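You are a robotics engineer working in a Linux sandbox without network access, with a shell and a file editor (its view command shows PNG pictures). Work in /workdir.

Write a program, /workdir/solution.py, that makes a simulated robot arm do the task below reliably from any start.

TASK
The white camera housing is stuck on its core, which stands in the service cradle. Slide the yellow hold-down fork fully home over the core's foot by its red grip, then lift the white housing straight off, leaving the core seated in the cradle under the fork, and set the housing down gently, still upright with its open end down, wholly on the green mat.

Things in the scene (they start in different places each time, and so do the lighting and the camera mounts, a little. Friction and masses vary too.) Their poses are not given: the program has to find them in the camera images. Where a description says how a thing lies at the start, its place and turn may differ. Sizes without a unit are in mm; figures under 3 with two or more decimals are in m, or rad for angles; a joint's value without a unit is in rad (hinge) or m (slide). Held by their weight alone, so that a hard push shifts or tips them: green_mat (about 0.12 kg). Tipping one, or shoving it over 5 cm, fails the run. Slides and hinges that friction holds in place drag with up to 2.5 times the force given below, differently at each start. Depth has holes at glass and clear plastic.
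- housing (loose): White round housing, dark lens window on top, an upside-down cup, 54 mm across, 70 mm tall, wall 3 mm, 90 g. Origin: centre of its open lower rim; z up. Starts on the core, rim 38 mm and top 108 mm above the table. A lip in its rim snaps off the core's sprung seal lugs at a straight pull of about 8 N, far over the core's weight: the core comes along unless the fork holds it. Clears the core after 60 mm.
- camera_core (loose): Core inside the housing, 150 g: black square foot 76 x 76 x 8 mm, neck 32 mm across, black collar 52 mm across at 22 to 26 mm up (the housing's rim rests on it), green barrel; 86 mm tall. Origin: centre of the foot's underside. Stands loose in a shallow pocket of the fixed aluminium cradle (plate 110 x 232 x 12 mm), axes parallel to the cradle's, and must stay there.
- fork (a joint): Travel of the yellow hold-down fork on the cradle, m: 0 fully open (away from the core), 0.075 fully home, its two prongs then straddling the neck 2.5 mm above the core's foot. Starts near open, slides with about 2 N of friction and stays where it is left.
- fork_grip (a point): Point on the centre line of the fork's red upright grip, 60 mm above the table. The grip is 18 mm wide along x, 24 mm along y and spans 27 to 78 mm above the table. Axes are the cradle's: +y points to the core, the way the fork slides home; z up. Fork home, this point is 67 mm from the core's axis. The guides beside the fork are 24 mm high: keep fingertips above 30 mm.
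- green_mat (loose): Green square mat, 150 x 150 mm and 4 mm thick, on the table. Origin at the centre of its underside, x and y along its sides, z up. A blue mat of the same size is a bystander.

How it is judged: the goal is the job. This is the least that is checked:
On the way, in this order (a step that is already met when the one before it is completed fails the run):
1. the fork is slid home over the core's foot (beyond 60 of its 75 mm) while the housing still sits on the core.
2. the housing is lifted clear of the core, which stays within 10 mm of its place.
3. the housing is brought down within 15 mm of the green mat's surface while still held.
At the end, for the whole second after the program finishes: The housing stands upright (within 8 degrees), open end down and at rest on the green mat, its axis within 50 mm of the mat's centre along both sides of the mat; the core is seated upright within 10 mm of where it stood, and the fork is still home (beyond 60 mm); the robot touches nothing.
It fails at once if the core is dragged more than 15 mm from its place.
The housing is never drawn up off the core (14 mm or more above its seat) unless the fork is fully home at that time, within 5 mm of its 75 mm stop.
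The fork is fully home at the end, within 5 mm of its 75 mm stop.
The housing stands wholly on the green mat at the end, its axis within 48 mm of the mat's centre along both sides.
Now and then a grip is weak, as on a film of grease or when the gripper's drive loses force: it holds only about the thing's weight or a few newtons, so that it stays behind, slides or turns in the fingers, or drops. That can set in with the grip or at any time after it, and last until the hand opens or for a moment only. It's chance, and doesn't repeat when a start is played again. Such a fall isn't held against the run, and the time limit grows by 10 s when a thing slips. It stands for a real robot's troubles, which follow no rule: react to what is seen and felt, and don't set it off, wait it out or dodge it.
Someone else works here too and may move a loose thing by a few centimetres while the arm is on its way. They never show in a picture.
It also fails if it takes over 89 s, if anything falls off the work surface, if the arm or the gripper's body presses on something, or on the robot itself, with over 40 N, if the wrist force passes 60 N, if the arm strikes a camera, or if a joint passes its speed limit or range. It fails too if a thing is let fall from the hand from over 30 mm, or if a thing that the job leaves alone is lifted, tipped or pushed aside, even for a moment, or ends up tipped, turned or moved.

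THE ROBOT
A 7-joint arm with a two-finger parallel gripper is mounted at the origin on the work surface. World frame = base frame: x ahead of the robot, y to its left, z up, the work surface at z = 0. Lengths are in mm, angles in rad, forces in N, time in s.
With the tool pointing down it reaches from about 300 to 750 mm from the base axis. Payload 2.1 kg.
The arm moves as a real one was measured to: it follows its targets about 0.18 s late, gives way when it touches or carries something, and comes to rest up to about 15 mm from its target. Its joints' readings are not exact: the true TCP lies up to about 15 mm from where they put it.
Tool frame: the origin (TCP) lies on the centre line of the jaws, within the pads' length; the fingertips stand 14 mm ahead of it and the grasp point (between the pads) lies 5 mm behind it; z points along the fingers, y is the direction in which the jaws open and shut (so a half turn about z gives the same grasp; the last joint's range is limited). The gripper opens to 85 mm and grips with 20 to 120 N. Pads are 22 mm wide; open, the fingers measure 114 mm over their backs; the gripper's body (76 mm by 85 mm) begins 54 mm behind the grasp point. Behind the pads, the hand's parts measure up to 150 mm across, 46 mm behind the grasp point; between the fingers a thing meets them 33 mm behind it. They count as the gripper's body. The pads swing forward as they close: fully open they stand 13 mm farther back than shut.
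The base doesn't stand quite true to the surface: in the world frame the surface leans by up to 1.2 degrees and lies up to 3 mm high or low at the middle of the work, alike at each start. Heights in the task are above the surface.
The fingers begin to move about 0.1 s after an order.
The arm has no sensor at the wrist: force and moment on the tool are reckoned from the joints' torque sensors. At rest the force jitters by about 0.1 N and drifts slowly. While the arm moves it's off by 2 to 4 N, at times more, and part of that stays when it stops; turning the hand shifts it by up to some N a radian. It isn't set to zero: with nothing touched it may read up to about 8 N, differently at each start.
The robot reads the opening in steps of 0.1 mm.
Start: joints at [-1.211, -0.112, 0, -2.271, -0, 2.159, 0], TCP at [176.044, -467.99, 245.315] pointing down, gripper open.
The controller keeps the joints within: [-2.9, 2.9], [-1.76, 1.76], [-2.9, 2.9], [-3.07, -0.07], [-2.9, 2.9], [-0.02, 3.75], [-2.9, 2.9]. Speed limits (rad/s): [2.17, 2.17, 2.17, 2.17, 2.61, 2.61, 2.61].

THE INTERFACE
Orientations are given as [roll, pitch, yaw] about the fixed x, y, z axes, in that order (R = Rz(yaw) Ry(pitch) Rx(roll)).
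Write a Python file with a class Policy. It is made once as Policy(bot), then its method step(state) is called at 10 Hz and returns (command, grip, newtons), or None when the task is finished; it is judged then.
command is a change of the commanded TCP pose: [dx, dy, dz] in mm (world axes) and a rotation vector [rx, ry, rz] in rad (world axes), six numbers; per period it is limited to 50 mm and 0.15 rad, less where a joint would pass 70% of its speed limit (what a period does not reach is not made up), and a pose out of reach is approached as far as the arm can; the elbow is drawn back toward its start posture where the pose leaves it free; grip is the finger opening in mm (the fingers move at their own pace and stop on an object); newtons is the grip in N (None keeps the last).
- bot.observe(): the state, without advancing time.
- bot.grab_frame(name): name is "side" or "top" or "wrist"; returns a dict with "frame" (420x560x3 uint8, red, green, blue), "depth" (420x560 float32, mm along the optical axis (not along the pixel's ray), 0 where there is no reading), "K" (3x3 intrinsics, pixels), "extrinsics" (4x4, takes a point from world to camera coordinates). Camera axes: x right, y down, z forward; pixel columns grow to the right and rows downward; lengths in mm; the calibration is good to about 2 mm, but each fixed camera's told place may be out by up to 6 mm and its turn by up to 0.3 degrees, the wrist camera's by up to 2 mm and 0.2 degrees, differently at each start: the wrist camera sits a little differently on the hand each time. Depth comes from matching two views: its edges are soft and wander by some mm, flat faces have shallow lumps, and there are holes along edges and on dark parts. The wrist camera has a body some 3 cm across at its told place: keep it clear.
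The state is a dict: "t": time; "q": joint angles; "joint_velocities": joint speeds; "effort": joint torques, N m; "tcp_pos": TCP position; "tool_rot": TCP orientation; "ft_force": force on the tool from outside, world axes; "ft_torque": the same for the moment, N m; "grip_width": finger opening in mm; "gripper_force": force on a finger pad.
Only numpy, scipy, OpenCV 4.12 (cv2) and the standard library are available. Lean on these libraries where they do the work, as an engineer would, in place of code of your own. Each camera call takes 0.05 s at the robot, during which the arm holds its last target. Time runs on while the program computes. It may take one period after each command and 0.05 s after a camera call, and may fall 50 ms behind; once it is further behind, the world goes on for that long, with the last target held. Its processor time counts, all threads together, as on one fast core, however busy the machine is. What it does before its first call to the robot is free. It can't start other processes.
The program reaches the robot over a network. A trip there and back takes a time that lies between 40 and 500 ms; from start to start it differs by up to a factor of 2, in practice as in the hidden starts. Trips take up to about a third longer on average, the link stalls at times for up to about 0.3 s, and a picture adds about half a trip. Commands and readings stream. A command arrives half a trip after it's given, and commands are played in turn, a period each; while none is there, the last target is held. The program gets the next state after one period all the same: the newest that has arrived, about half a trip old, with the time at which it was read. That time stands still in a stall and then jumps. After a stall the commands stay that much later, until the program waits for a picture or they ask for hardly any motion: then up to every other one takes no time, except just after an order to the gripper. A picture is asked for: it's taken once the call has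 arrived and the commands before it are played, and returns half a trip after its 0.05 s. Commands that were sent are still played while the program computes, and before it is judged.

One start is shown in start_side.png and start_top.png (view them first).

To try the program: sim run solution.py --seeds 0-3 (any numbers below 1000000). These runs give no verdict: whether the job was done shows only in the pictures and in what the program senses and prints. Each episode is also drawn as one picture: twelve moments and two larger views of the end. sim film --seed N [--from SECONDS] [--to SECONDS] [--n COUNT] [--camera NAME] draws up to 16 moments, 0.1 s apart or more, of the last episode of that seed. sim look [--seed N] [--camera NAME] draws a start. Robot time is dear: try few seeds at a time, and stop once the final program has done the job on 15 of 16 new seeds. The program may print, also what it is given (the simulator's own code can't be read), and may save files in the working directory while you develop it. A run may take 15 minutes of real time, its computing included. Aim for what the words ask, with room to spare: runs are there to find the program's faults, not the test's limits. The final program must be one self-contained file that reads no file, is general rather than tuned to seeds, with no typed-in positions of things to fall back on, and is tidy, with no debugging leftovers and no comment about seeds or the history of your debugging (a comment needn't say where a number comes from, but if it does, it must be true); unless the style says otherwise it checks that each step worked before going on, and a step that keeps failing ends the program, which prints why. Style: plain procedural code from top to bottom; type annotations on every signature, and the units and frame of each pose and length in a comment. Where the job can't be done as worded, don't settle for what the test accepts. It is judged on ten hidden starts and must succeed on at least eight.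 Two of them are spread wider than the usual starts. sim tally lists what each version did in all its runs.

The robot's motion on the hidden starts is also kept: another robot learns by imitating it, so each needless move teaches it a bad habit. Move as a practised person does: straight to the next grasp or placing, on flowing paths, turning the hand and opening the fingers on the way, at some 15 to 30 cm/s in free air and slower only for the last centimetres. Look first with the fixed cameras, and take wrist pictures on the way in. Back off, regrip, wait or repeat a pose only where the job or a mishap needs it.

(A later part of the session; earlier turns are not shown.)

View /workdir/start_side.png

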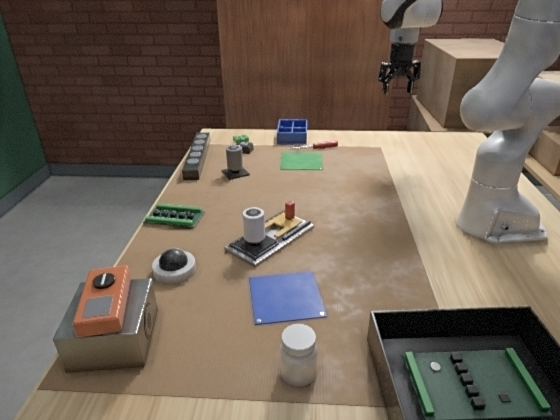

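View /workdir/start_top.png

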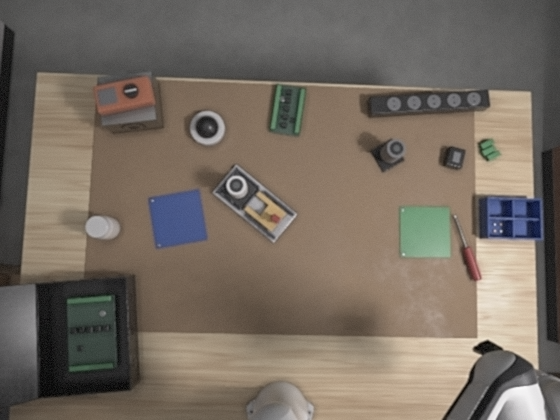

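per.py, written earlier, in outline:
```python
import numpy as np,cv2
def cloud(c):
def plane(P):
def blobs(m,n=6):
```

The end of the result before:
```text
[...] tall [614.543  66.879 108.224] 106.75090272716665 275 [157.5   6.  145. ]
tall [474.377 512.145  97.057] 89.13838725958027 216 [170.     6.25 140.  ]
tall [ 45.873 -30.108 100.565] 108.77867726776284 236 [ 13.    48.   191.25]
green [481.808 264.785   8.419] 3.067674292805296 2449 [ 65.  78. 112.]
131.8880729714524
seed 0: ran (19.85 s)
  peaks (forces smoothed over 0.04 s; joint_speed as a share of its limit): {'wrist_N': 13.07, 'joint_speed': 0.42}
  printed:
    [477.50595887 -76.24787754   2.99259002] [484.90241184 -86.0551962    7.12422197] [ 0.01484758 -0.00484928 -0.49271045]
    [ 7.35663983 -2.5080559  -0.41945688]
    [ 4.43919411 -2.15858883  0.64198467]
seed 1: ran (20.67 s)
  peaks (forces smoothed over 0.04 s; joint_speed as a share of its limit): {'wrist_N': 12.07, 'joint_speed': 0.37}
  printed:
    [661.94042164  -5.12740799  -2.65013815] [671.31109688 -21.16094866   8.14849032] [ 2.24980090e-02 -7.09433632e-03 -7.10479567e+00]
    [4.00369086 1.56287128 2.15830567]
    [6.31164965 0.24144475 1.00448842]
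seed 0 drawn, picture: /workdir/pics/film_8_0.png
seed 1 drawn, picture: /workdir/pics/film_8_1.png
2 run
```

```bash
cd /workdir; cat > v2.py <<'E'
import pickle,glob,sys
from per import *
from scipy.spatial.transform import Rotation as R
np.set_printoptions(precision=1,suppress=True,linewidth=200,floatmode='fixed')
f=sorted(glob.glob('d/e*.pkl'))[int(sys.argv[1])]
log,pics=pickle.load(open(f,'rb'))
if len(sys.argv)>2:
  for tag,st,p,q,o in log:
    print(f"{tag:6}{st['t']:6.2f}",p,st['tcp_pos'],st['tcp_pos']-p,np.degrees((R.from_euler('xyz',st['tool_rot'])*R.from_quat(q).inv()).as_rotvec()),st['ft_force'],f"{st['grip_width']:.1f} {st['gripper_force']:.0f}")
r=[]
for tag,n,c,st in pics:
    if n!='wrist' or tag=='hover':continue
    z=cloud(c)[...,2];h=cv2.applyColorMap(np.clip(np.nan_to_num(z+20)*1.7,0,255).astype('u1'),cv2.COLORMAP_TURBO);h[c['depth']==0]=0
    r.append(np.hstack([c['frame'][...,::-1],h]))
cv2.imwrite('m2.png',np.vstack([np.hstack(r[i:i+2]) for i in (0,2,4)]))
E
python3 v2.py 0 1
```

View /workdir/m2.png

View /workdir/pics/film_8_0.png

```text
hover   0.00 [ 178.5 -466.2  245.9] [ 176.2 -468.3  246.2] [-2.3 -2.2  0.2] [-0.0 -0.0  0.1] [-0.1 -3.1 -0.9] 85.3 0
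hover   0.42 [ 185.0 -459.9  245.3] [ 176.2 -468.3  246.2] [-8.8 -8.4  0.9] [-0.0 -0.0  0.2] [ 0.0 -2.6 -1.1] 85.3 0
hover   0.51 [ 195.5 -449.9  244.2] [ 176.2 -468.3  246.2] [-19.3 -18.4   1.9] [-0.0 -0.0  0.4] [-0.1 -2.7 -0.7] 85.3 0
hover   0.59 [ 209.5 -436.6  242.8] [ 176.2 -468.3  246.2] [-33.3 -31.8   3.3] [-0.0 -0.0  0.8] [-0.3 -3.1 -0.9] 85.3 0
hover   0.72 [ 226.7 -420.2  241.1] [ 176.2 -468.3  246.2] [-50.5 -48.2   5.1] [-0.0 -0.0  1.2] [-0.4 -3.1 -1.0] 83.9 0
hover   0.78 [ 246.7 -401.1  239.1] [ 176.5 -468.2  246.2] [-70.2 -67.1   7.1] [-0.0  0.0  1.7] [-0.8 -2.4 -1.1] 75.4 0
hover   0.85 [ 269.1 -379.7  236.8] [ 177.7 -467.8  246.2] [-91.4 -88.0   9.3] [-0.0  0.0  2.3] [-0.4 -3.0 -0.0] 66.3 0
hover   0.98 [ 293.6 -356.4  234.4] [ 183.7 -465.1  245.8] [-109.8 -108.7   11.5] [-0.0  0.1  3.2] [-0.9 -2.9  0.2] 55.0 0
hover   1.07 [ 319.7 -331.5  231.7] [ 191.5 -460.1  244.3] [-128.2 -128.7   12.5] [0.2 0.2 3.8] [-0.7 -2.5 -0.9] 55.0 0
hover   1.22 [ 347.2 -305.3  229.0] [ 210.9 -444.5  241.0] [-136.3 -139.2   12.0] [0.5 0.6 4.3] [-0.5 -3.6 -0.1] 55.0 0
hover   1.23 [ 375.6 -278.2  226.1] [ 213.7 -442.0  240.6] [-161.9 -163.8   14.5] [0.5 0.6 4.9] [-1.0 -2.8 -1.8] 55.0 0
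hover   1.32 [ 404.5 -250.6  223.2] [ 231.1 -426.5  238.9] [-173.4 -175.9   15.7] [0.7 0.8 5.4] [ 0.1 -3.6 -1.0] 55.0 0
hover   1.49 [ 433.6 -222.8  220.3] [ 269.0 -391.6  236.4] [-164.6 -168.8   16.1] [0.8 0.9 5.6] [-0.3 -3.4 -0.8] 55.0 0
hover   1.61 [ 462.6 -195.2  217.4] [ 298.3 -363.4  234.2] [-164.3 -168.2   16.8] [0.7 0.9 5.7] [-0.1 -2.5 -1.2] 55.0 0
hover   1.68 [ 491.0 -168.2  214.5] [ 317.9 -344.0  232.5] [-173.1 -175.8   18.0] [0.6 0.9 6.0] [-0.7 -3.4 -1.5] 55.0 0
hover   1.76 [ 518.4 -142.0  211.8] [ 337.9 -323.8  230.8] [-180.5 -181.8   19.0] [0.5 0.9 6.2] [-0.1 -3.7 -1.2] 55.0 0
hover   1.92 [ 544.6 -117.1  209.1] [ 378.8 -278.6  228.9] [-165.7 -161.6   19.7] [-0.1  0.8  5.9] [-0.2 -3.3 -0.3] 55.0 0
hover   2.02 [569.0 -93.7 206.7] [ 402.9 -248.5  226.4] [-166.1 -154.8   19.7] [-0.6  0.7  5.8] [-0.7 -2.4 -2.0] 55.0 0
hover   2.09 [591.4 -72.4 204.4] [ 421.3 -225.6  224.1] [-170.1 -153.3   19.6] [-0.7  0.5  5.7] [ 0.2 -2.7 -1.5] 55.0 0
hover   2.22 [611.4 -53.3 202.4] [ 453.8 -188.0  221.0] [-157.6 -134.7   18.6] [-0.4 -0.0  5.1] [-0.2 -3.1 -0.4] 55.0 0
hover   2.30 [628.6 -36.9 200.7] [ 475.6 -164.8  219.4] [-153.1 -127.8   18.7] [-0.3 -0.2  4.9] [-0.5 -2.7 -0.7] 55.0 0
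hover   2.41 [642.6 -23.5 199.3] [ 503.8 -137.0  217.2] [-138.8 -113.5   18.0] [-0.3 -0.4  4.5] [-1.0 -1.3 -1.0] 55.0 0
hover   2.48 [653.1 -13.5 198.2] [ 523.4 -118.9  215.5] [-129.7 -105.4   17.3] [-0.3 -0.6  4.3] [-0.4 -2.7 -0.3] 55.0 0
hover   2.59 [659.7  -7.3 197.6] [550.9 -94.0 212.5] [-108.7  -86.7   14.9] [-0.2 -1.0  3.8] [-0.2 -1.7 -1.7] 55.0 0
hover   2.69 [661.9  -5.1 197.3] [573.9 -72.1 209.5] [-88.1 -67.0  12.2] [ 0.0 -1.1  3.3] [ 0.7 -1.9 -0.5] 55.0 0
hold    2.76 [661.9  -5.1 197.3] [587.8 -58.2 207.7] [-74.1 -53.0  10.4] [ 0.2 -1.1  3.0] [ 0.1 -2.8 -0.7] 55.0 0
hold    3.45 [661.9  -5.1 197.3] [655.6  -0.8 196.4] [-6.4  4.4 -0.9] [ 1.0 -0.4  0.8] [-0.6 -2.0 -0.5] 55.0 0
hold    3.55 [661.9  -5.1 197.3] [656.1  -1.8 196.9] [-5.9  3.3 -0.4] [ 1.0 -0.4  0.8] [ 1.4 -1.1 -1.9] 55.0 0
hold    3.59 [661.9  -5.1 197.3] [656.2  -2.1 197.2] [-5.8  3.0 -0.2] [ 1.0 -0.4  0.7] [ 1.0 -1.3 -1.8] 55.0 0
hold    3.69 [661.9  -5.1 197.3] [656.4  -2.5 197.5] [-5.6  2.6  0.2] [ 1.0 -0.4  0.7] [ 0.2 -2.1 -2.1] 55.0 0
hold    3.76 [661.9  -5.1 197.3] [656.5  -2.9 197.5] [-5.4  2.2  0.2] [ 0.9 -0.4  0.7] [-0.1 -1.2 -3.0] 55.0 0
hold    3.94 [661.9  -5.1 197.3] [656.9  -4.1 196.8] [-5.1  1.0 -0.6] [ 0.5 -0.3  0.6] [ 0.4 -1.9 -0.1] 55.0 0
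hold    4.05 [661.9  -5.1 197.3] [657.1  -4.8 196.2] [-4.8  0.3 -1.1] [ 0.2 -0.3  0.6] [-1.0 -1.8 -1.3] 55.0 0
hold    4.15 [661.9  -5.1 197.3] [657.4  -5.5 195.8] [-4.5 -0.3 -1.5] [-0.1 -0.3  0.6] [-0.2 -1.7 -1.4] 55.0 0
hold    4.22 [661.9  -5.1 197.3] [657.6  -6.0 195.6] [-4.3 -0.9 -1.8] [-0.3 -0.3  0.6] [-0.2 -2.3 -1.8] 55.0 0
down    4.34 [662.2  -5.4 194.9] [657.9  -6.7 195.2] [-4.3 -1.3  0.3] [-0.6 -0.3  0.6] [-1.4 -1.6 -1.5] 55.0 0
down    4.88 [662.9  -6.2 188.1] [658.8  -6.5 194.1] [-4.1 -0.3  6.0] [-0.8 -0.2  0.0] [-0.2 -2.3 -0.0] 55.0 0
down    4.94 [664.0  -7.4 177.8] [658.9  -6.5 194.2] [-5.1  0.9 16.3] [-0.8 -0.2  0.0] [ 0.0 -2.4 -0.2] 55.0 0
down    5.04 [665.4  -8.9 164.9] [658.9  -6.5 194.2] [-6.5  2.3 29.3] [-0.8 -0.2 -0.0] [-0.3 -2.4  0.1] 55.0 0
down    5.17 [667.0 -10.6 150.3] [659.0  -6.7 194.2] [-8.0  3.9 43.9] [-0.8 -0.2 -0.0] [-0.3 -2.2  0.3] 55.0 0
down    5.28 [668.6 -12.4 134.8] [658.9  -6.9 194.0] [-9.7  5.4 59.2] [-0.8 -0.2 -0.1] [ 0.2 -1.7  0.3] 55.0 0
down    5.38 [670.3 -14.2 119.3] [658.7  -7.6 193.2] [-11.6   6.6  73.9] [-0.8 -0.1 -0.2] [-0.2 -2.1  0.6] 55.0 0
down    5.48 [671.8 -15.8 104.7] [658.2  -8.3 189.7] [-13.7   7.5  85.0] [-0.9  0.2 -0.3] [-0.5 -2.0 -0.1] 55.0 0
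down    5.56 [673.2 -17.3  91.8] [658.7  -9.0 184.4] [-14.5   8.3  92.6] [-0.9  0.3 -0.4] [-0.5 -2.5  0.5] 55.0 0
down    5.68 [674.3 -18.5  81.6] [661.1 -10.5 170.1] [-13.3   8.0  88.5] [-0.9  0.4 -0.6] [-0.3 -2.2  0.6] 55.0 0
down    5.76 [675.1 -19.3  74.8] [662.7 -11.6 158.9] [-12.3   7.7  84.1] [-0.8  0.4 -0.7] [ 0.4 -3.0 -0.2] 55.0 0
down    5.86 [675.3 -19.6  72.3] [664.7 -13.2 142.3] [-10.6   6.4  70.0] [-0.8  0.5 -0.8] [-0.3 -3.2 -0.6] 55.0 0
down    5.96 [675.3 -19.6  72.3] [666.3 -14.8 125.5] [-9.0  4.8 53.2] [-0.7  0.6 -1.0] [-0.8 -2.9 -0.8] 55.0 0
down    6.08 [675.3 -19.6  72.3] [667.6 -16.7 107.2] [-7.7  2.9 34.9] [-0.6  0.6 -1.0] [-0.2 -2.5 -0.1] 55.0 0
down    6.18 [675.3 -19.6  72.3] [668.2 -18.3  92.6] [-7.1  1.3 20.3] [-0.6  0.7 -1.0] [-0.3 -3.0 -1.6] 55.0 0
down    6.28 [675.3 -19.6  72.3] [668.5 -19.5  82.1] [-6.8  0.1  9.7] [-0.7  0.7 -1.0] [-1.3 -2.0 -2.3] 55.0 0
down    6.37 [675.3 -19.6  72.3] [668.5 -20.1  76.0] [-6.8 -0.5  3.7] [-0.7  0.7 -1.0] [ 0.1 -3.5 -1.9] 55.0 0
down    6.47 [675.3 -19.6  72.3] [668.6 -20.4  72.3] [-6.7 -0.8  0.0] [-0.7  0.7 -1.0] [ 0.6 -2.6 -1.7] 55.0 0
down    6.58 [675.3 -19.6  72.3] [668.8 -20.3  71.8] [-6.5 -0.7 -0.5] [-0.7  0.7 -1.0] [ 1.5 -2.2 -0.9] 55.0 0
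down    6.66 [675.3 -19.6  72.3] [668.9 -20.1  71.7] [-6.4 -0.5 -0.6] [-0.6  0.7 -1.0] [ 1.1 -2.1 -0.6] 55.0 0
down    6.76 [675.3 -19.6  72.3] [669.0 -19.9  71.6] [-6.3 -0.3 -0.7] [-0.6  0.6 -1.0] [ 0.7 -2.5 -0.3] 55.0 0
down    6.87 [675.3 -19.6  72.3] [669.0 -19.8  71.4] [-6.3 -0.2 -0.9] [-0.6  0.6 -1.0] [ 1.0 -1.9 -0.5] 55.0 0
corr    6.96 [675.9 -19.9  72.0] [669.0 -19.8  71.3] [-6.9  0.1 -0.7] [-0.6  0.7 -1.0] [ 1.3 -1.8 -0.3] 55.0 0
corr    7.06 [677.0 -20.6  71.5] [669.0 -19.9  71.2] [-8.0  0.7 -0.3] [-0.6  0.7 -1.0] [ 1.5 -2.4 -0.4] 55.0 0
corr    7.17 [677.6 -20.9  71.2] [669.0 -19.9  71.0] [-8.6  1.0 -0.1] [-0.6  0.7 -1.0] [ 0.9 -2.5 -0.4] 55.0 0
corr    7.27 [677.6 -20.9  71.2] [669.0 -19.9  70.9] [-8.6  1.0 -0.2] [-0.6  0.7 -1.0] [ 0.8 -2.8 -0.3] 55.0 0
corr    7.38 [677.6 -20.9  71.2] [669.0 -19.9  70.8] [-8.6  1.0 -0.3] [-0.6  0.7 -1.0] [ 0.5 -2.9 -0.0] 55.0 0
corr    7.47 [677.6 -20.9  71.2] [669.1 -20.0  70.8] [-8.6  0.9 -0.3] [-0.6  0.7 -1.0] [-0.0 -2.8 -0.3] 55.0 0
corr    7.56 [677.6 -20.9  71.2] [669.3 -20.2  71.0] [-8.3  0.7 -0.2] [-0.6  0.6 -1.0] [-0.1 -2.8 -0.1] 55.0 0
corr    7.67 [677.6 -20.9  71.2] [669.8 -20.8  71.4] [-7.8  0.1  0.2] [-0.6  0.6 -1.0] [ 0.7 -2.7 -0.5] 55.0 0
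corr    7.74 [677.6 -20.9  71.2] [670.1 -21.1  71.6] [-7.6 -0.2  0.5] [-0.7  0.6 -1.0] [ 0.9 -2.8  0.2] 55.0 0
corr    7.83 [677.6 -20.9  71.2] [670.3 -21.4  71.8] [-7.4 -0.5  0.6] [-0.7  0.5 -1.0] [ 0.5 -2.7 -0.0] 55.0 0
corr    7.97 [677.6 -20.9  71.2] [670.3 -21.5  71.8] [-7.3 -0.6  0.6] [-0.6  0.5 -1.0] [ 1.1 -3.1  0.0] 55.0 0
corr    8.07 [677.6 -20.9  71.2] [670.3 -21.4  71.7] [-7.3 -0.5  0.6] [-0.6  0.5 -1.0] [ 0.7 -2.7  0.3] 55.0 0
corr    8.16 [677.6 -20.9  71.2] [670.3 -21.3  71.7] [-7.3 -0.4  0.5] [-0.6  0.5 -1.0] [ 1.0 -2.4  0.3] 55.0 0
close   8.26 [677.6 -20.9  71.2] [670.3 -21.3  71.7] [-7.3 -0.4  0.5] [-0.6  0.6 -1.0] [ 0.7 -2.7  0.3] 55.0 0
close   8.88 [677.6 -20.9  71.2] [670.4 -21.3  71.6] [-7.3 -0.4  0.5] [-0.7  0.6 -1.0] [ 0.1 -2.6  0.8] 55.0 0
close   8.97 [677.6 -20.9  71.2] [670.4 -21.3  71.6] [-7.2 -0.4  0.5] [-0.7  0.6 -1.0] [-0.1 -2.4  0.4] 55.0 0
close   9.06 [677.6 -20.9  71.2] [670.4 -21.3  71.6] [-7.2 -0.4  0.5] [-0.7  0.6 -1.0] [ 0.0 -2.6  0.5] 55.0 0
close   9.16 [677.6 -20.9  71.2] [670.4 -21.3  71.6] [-7.2 -0.4  0.5] [-0.7  0.6 -1.0] [ 0.3 -2.9  0.6] 55.0 0
close   9.24 [677.6 -20.9  71.2] [670.4 -21.4  71.6] [-7.2 -0.5  0.5] [-0.7  0.6 -1.0] [ 0.2 -2.5  0.4] 44.2 0
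close   9.39 [677.6 -20.9  71.2] [670.4 -21.4  71.6] [-7.3 -0.5  0.4] [-0.7  0.6 -1.0] [ 0.2 -2.3 -0.1] 21.7 2
close   9.49 [677.6 -20.9  71.2] [672.0 -21.2  72.0] [-5.7 -0.3  0.8] [-0.6  0.3 -1.0] [-3.9 -3.1  1.8] 17.5 46
close   9.58 [677.6 -20.9  71.2] [671.9 -21.2  71.9] [-5.7 -0.3  0.8] [-0.6  0.3 -1.0] [-4.3 -2.7  1.6] 17.5 46
close   9.65 [677.6 -20.9  71.2] [671.9 -21.2  71.9] [-5.7 -0.3  0.8] [-0.5  0.3 -1.1] [-4.1 -2.8  1.8] 17.5 45
close   9.70 [677.6 -20.9  71.2] [671.9 -21.2  71.9] [-5.7 -0.3  0.8] [-0.5  0.3 -1.1] [-4.2 -2.7  2.3] 17.5 46
close   9.88 [677.6 -20.9  71.2] [671.9 -21.2  71.9] [-5.7 -0.3  0.7] [-0.5  0.3 -1.1] [-4.5 -2.6  3.3] 17.5 46
push    9.96 [677.4 -19.9  71.2] [671.9 -21.2  71.9] [-5.5 -1.3  0.7] [-0.5  0.3 -1.1] [-4.5 -2.8  3.5] 17.5 46
push   10.08 [676.9 -16.8  71.2] [671.9 -21.2  71.9] [-5.1 -4.3  0.7] [-0.5  0.3 -1.1] [-4.3 -2.8  3.4] 17.5 46
push   10.17 [676.2 -12.2  71.2] [671.9 -21.2  71.9] [-4.3 -9.0  0.7] [-0.5  0.3 -1.1] [-4.4 -2.8  3.5] 17.5 46
push   10.27 [675.2  -6.2  71.2] [671.9 -21.2  71.9] [ -3.3 -15.0   0.7] [-0.5  0.3 -1.1] [-4.3 -2.7  3.0] 17.5 46
push   10.39 [674.0   0.8  71.2] [671.9 -21.2  71.9] [ -2.1 -22.0   0.7] [-0.5  0.3 -1.1] [-4.3 -2.9  3.1] 17.5 46
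push   10.45 [672.7   8.6  71.2] [671.9 -21.2  71.9] [ -0.9 -29.8   0.7] [-0.5  0.3 -1.1] [-4.1 -2.8  3.3] 17.5 46
push   10.55 [671.4  16.8  71.2] [671.9 -21.1  71.9] [  0.5 -37.9   0.7] [-0.6  0.3 -1.0] [-4.1 -3.6  3.1] 17.5 46
push   10.67 [670.0  25.2  71.2] [671.9 -21.0  71.9] [  1.9 -46.2   0.8] [-0.7  0.3 -1.0] [-4.1 -5.4  2.8] 17.5 46
push   10.77 [668.6  33.4  71.2] [671.9 -19.9  72.0] [  3.3 -53.4   0.8] [-0.7  0.3 -0.9] [-7.0 -6.9  3.6] 17.5 47
push   10.87 [667.3  41.2  71.2] [671.5 -16.8  72.0] [  4.2 -58.0   0.9] [-0.8  0.4 -0.6] [-7.1 -6.4  3.6] 17.5 49
push   10.97 [666.2  48.2  71.2] [670.9 -11.5  72.1] [  4.7 -59.8   0.9] [-0.8  0.6 -0.3] [-8.6 -6.0  4.0] 17.5 52
push   11.07 [665.2  54.2  71.2] [669.8  -4.1  72.2] [  4.6 -58.3   1.0] [-0.8  0.7 -0.2] [-8.7 -6.7  3.9] 17.5 54
push   11.18 [664.4  58.9  71.2] [668.6   4.8  72.3] [  4.2 -54.1   1.1] [-0.8  0.7 -0.2] [-8.6 -6.3  3.6] 17.5 55
push   11.28 [663.9  61.9  71.2] [667.4  12.9  72.4] [  3.5 -49.0   1.3] [-0.8  0.8 -0.2] [-8.9 -7.4  3.2] 17.5 56
push   11.38 [663.8  62.9  71.2] [666.2  21.7  72.5] [  2.5 -41.2   1.4] [-0.8  0.9 -0.1] [-7.3 -6.0  2.8] 17.5 57
push   11.48 [663.8  62.9  71.2] [665.0  30.7  72.6] [  1.2 -32.3   1.5] [-0.8  0.9 -0.1] [-7.6 -6.8  2.9] 17.5 57
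push   11.59 [663.8  62.9  71.2] [663.8  38.6  72.8] [  0.1 -24.4   1.6] [-0.8  0.9 -0.1] [-7.9 -6.2  3.1] 17.5 58
push   11.68 [663.8  62.9  71.2] [663.1  43.8  72.8] [ -0.7 -19.1   1.7] [-0.8  0.9 -0.1] [-7.6 -6.7  1.5] 17.5 58
push   11.75 [663.8  62.9  71.2] [662.9  45.2  72.9] [ -0.8 -17.7   1.7] [-1.0  0.9 -0.2] [-6.8 -9.5  2.4] 17.5 58
push   11.86 [663.8  62.9  71.2] [662.9  45.2  72.9] [ -0.8 -17.7   1.7] [-1.0  0.9 -0.2] [-7.0 -9.7  1.4] 17.5 58
push   11.99 [663.8  62.9  71.2] [662.9  45.2  72.9] [ -0.8 -17.7   1.7] [-1.0  0.9 -0.2] [ -6.7 -10.0   1.5] 17.5 58
push   12.08 [663.8  62.9  71.2] [662.9  45.2  72.9] [ -0.8 -17.7   1.7] [-1.0  0.9 -0.2] [ -6.8 -10.1   1.5] 17.5 58
push   12.19 [663.8  62.9  71.2] [662.9  45.2  72.9] [ -0.8 -17.7   1.7] [-1.0  0.9 -0.2] [-6.8 -9.8  1.5] 17.5 58
push   12.29 [663.8  62.9  71.2] [662.9  45.2  72.9] [ -0.8 -17.7   1.7] [-1.1  0.9 -0.2] [-6.9 -9.7  2.0] 17.5 58
push   12.39 [663.8  62.9  71.2] [662.9  45.2  72.9] [ -0.8 -17.7   1.7] [-1.1  0.9 -0.1] [ -6.8 -10.1   1.6] 17.5 58
push2  12.47 [663.6  63.8  71.2] [662.9  45.2  72.9] [ -0.7 -18.5   1.7] [-1.1  0.9 -0.1] [-7.0 -9.9  2.2] 17.5 58
push2  13.07 [663.3  65.7  71.2] [662.9  45.2  72.9] [ -0.4 -20.5   1.7] [-1.2  0.9 -0.2] [-7.4 -9.4  2.7] 17.5 58
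push2  13.13 [662.9  68.1  71.2] [662.9  45.2  72.9] [  0.0 -22.8   1.7] [-1.2  0.9 -0.2] [-7.3 -9.9  2.9] 17.5 58
push2  13.20 [662.6  70.0  71.2] [662.9  45.2  72.9] [  0.3 -24.8   1.7] [-1.2  0.9 -0.2] [-7.4 -9.9  2.7] 17.5 58
push2  13.37 [662.4  70.8  71.2] [662.9  45.2  72.9] [  0.5 -25.6   1.7] [-1.2  0.9 -0.1] [-6.9 -9.9  2.8] 17.5 58
push2  13.47 [662.4  70.8  71.2] [662.9  45.3  72.9] [  0.5 -25.5   1.8] [-1.2  0.9 -0.1] [ -6.8 -10.3   3.0] 17.5 58
push2  13.58 [662.4  70.8  71.2] [662.9  45.4  72.9] [  0.5 -25.5   1.8] [-1.3  0.9 -0.1] [ -6.9 -11.5   2.8] 17.5 58
push2  13.68 [662.4  70.8  71.2] [662.9  45.4  72.9] [  0.5 -25.4   1.8] [-1.3  0.9 -0.1] [ -6.4 -12.0   2.5] 17.5 58
push2  13.77 [662.4  70.8  71.2] [662.9  45.5  72.9] [  0.5 -25.4   1.8] [-1.4  0.8 -0.1] [ -6.2 -12.1   2.0] 17.5 58
push2  13.88 [662.4  70.8  71.2] [662.9  45.5  72.9] [  0.5 -25.4   1.8] [-1.4  0.8 -0.1] [ -6.1 -12.1   2.0] 17.5 58
push2  13.97 [662.4  70.8  71.2] [662.9  45.5  72.9] [  0.5 -25.4   1.8] [-1.4  0.8 -0.1] [ -6.6 -12.0   1.6] 17.5 58
push2  14.05 [662.4  70.8  71.2] [662.9  45.5  72.9] [  0.5 -25.4   1.8] [-1.5  0.8 -0.1] [ -6.2 -11.9   1.9] 17.5 58
push2  14.15 [662.4  70.8  71.2] [662.9  45.5  72.9] [  0.5 -25.4   1.8] [-1.5  0.8 -0.1] [ -6.3 -12.0   1.9] 17.5 58
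open   14.21 [662.5  70.7  71.2] [662.9  45.5  72.9] [  0.4 -25.2   1.8] [-1.5  0.8 -0.1] [ -6.2 -11.8   2.0] 17.5 58
open   14.92 [662.5  70.2  71.2] [662.9  45.5  73.0] [  0.4 -24.8   1.8] [-1.5  0.8 -0.1] [ -6.6 -11.6   1.9] 17.5 58
open   15.02 [662.7  69.6  71.2] [662.9  45.5  73.0] [  0.3 -24.1   1.8] [-1.5  0.8 -0.1] [ -6.6 -12.1   1.9] 17.5 58
open   15.12 [662.8  68.8  71.2] [662.9  45.5  73.0] [  0.1 -23.3   1.8] [-1.5  0.8 -0.1] [ -6.8 -11.7   1.9] 17.5 58
open   15.19 [662.9  67.9  71.2] [662.9  45.5  73.0] [ -0.0 -22.4   1.8] [-1.5  0.8 -0.1] [ -6.7 -11.9   1.8] 17.5 58
open   15.30 [663.1  66.9  71.2] [663.0  47.3  72.7] [ -0.1 -19.6   1.5] [-1.4  0.8 -0.1] [-0.4 -4.9 -1.4] 24.6 0
open   15.41 [663.3  65.9  71.2] [663.1  58.1  72.9] [-0.2 -7.8  1.7] [-1.0  0.6  0.4] [ 0.2 -2.0 -0.9] 40.8 0
open   15.50 [663.4  65.0  71.2] [662.7  65.6  72.9] [-0.8  0.6  1.8] [-0.8  0.5  0.9] [ 1.1 -2.8 -1.7] 54.4 0
open   15.60 [663.5  64.2  71.2] [662.4  68.7  73.0] [-1.1  4.5  1.8] [-0.8  0.5  1.1] [-0.6 -3.0 -1.7] 68.8 0
open   15.70 [663.7  63.5  71.2] [662.5  68.4  73.0] [-1.2  4.9  1.8] [-0.8  0.5  1.0] [-0.7 -3.5 -1.5] 82.2 0
open   15.82 [663.7  63.1  71.2] [662.5  67.9  73.0] [-1.2  4.8  1.8] [-0.8  0.5  1.0] [-1.0 -2.2 -1.9] 85.0 0
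open   15.88 [663.8  62.9  71.2] [662.6  67.5  73.0] [-1.2  4.6  1.8] [-0.8  0.5  1.0] [-1.3 -2.5 -1.3] 85.0 0
up     16.02 [663.8  62.9  74.2] [662.7  66.3  73.0] [-1.1  3.4 -1.2] [-0.8  0.5  0.9] [-1.4 -2.9 -0.1] 85.0 0
up     16.60 [663.8  62.9  82.1] [663.0  63.3  73.0] [-0.8  0.4 -9.1] [-0.9  0.5  0.6] [-0.5 -2.7 -0.8] 85.0 0
up     16.69 [663.8  62.9  93.3] [663.0  63.3  73.0] [ -0.8   0.4 -20.3] [-0.9  0.5  0.6] [-0.6 -2.8 -0.4] 85.0 0
up     16.80 [663.8  62.9 106.2] [663.0  63.3  73.0] [ -0.8   0.4 -33.2] [-0.9  0.5  0.6] [-0.8 -2.8 -0.7] 85.0 0
up     16.91 [663.8  62.9 119.0] [663.0  63.3  73.0] [ -0.8   0.4 -46.0] [-0.9  0.5  0.6] [-0.8 -2.8 -0.8] 85.0 0
up     17.00 [663.8  62.9 130.2] [663.1  63.4  73.1] [ -0.7   0.4 -57.1] [-0.9  0.5  0.6] [-0.9 -2.6 -1.0] 85.0 0
up     17.07 [663.8  62.9 138.1] [663.5  63.4  74.4] [ -0.2   0.5 -63.8] [-0.8  0.4  0.6] [-0.2 -2.4 -1.9] 85.0 0
up     17.17 [663.8  62.9 141.2] [665.4  63.6  79.9] [  1.6   0.6 -61.3] [-0.8 -0.0  0.6] [ 0.4 -1.7 -0.9] 85.0 0
up     17.22 [663.8  62.9 141.2] [666.1  63.6  84.2] [  2.3   0.7 -57.0] [-0.8 -0.2  0.6] [-0.2 -2.8 -1.7] 85.0 0
up     17.36 [663.8  62.9 141.2] [666.3  63.5 101.2] [  2.5   0.5 -40.0] [-0.8 -0.4  0.6] [ 1.0 -2.2 -1.9] 85.0 0
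up     17.42 [663.8  62.9 141.2] [666.0  63.4 109.3] [  2.3   0.4 -31.9] [-0.8 -0.4  0.5] [ 0.4 -2.0 -1.4] 85.0 0
up     17.58 [663.8  62.9 141.2] [665.0  63.1 130.0] [  1.2   0.2 -11.1] [-0.8 -0.6  0.5] [ 1.3 -2.4 -0.5] 85.0 0
up     17.69 [663.8  62.9 141.2] [664.3  63.0 137.6] [ 0.6  0.0 -3.5] [-0.8 -0.6  0.5] [ 0.0 -2.3 -1.8] 85.0 0
up     17.79 [663.8  62.9 141.2] [664.0  62.9 139.8] [ 0.2 -0.0 -1.4] [-0.8 -0.6  0.5] [ 0.2 -1.0 -0.1] 85.0 0
up     17.90 [663.8  62.9 141.2] [663.7  62.9 139.7] [-0.0 -0.0 -1.5] [-0.8 -0.5  0.5] [ 0.5 -1.4 -0.5] 85.0 0
```

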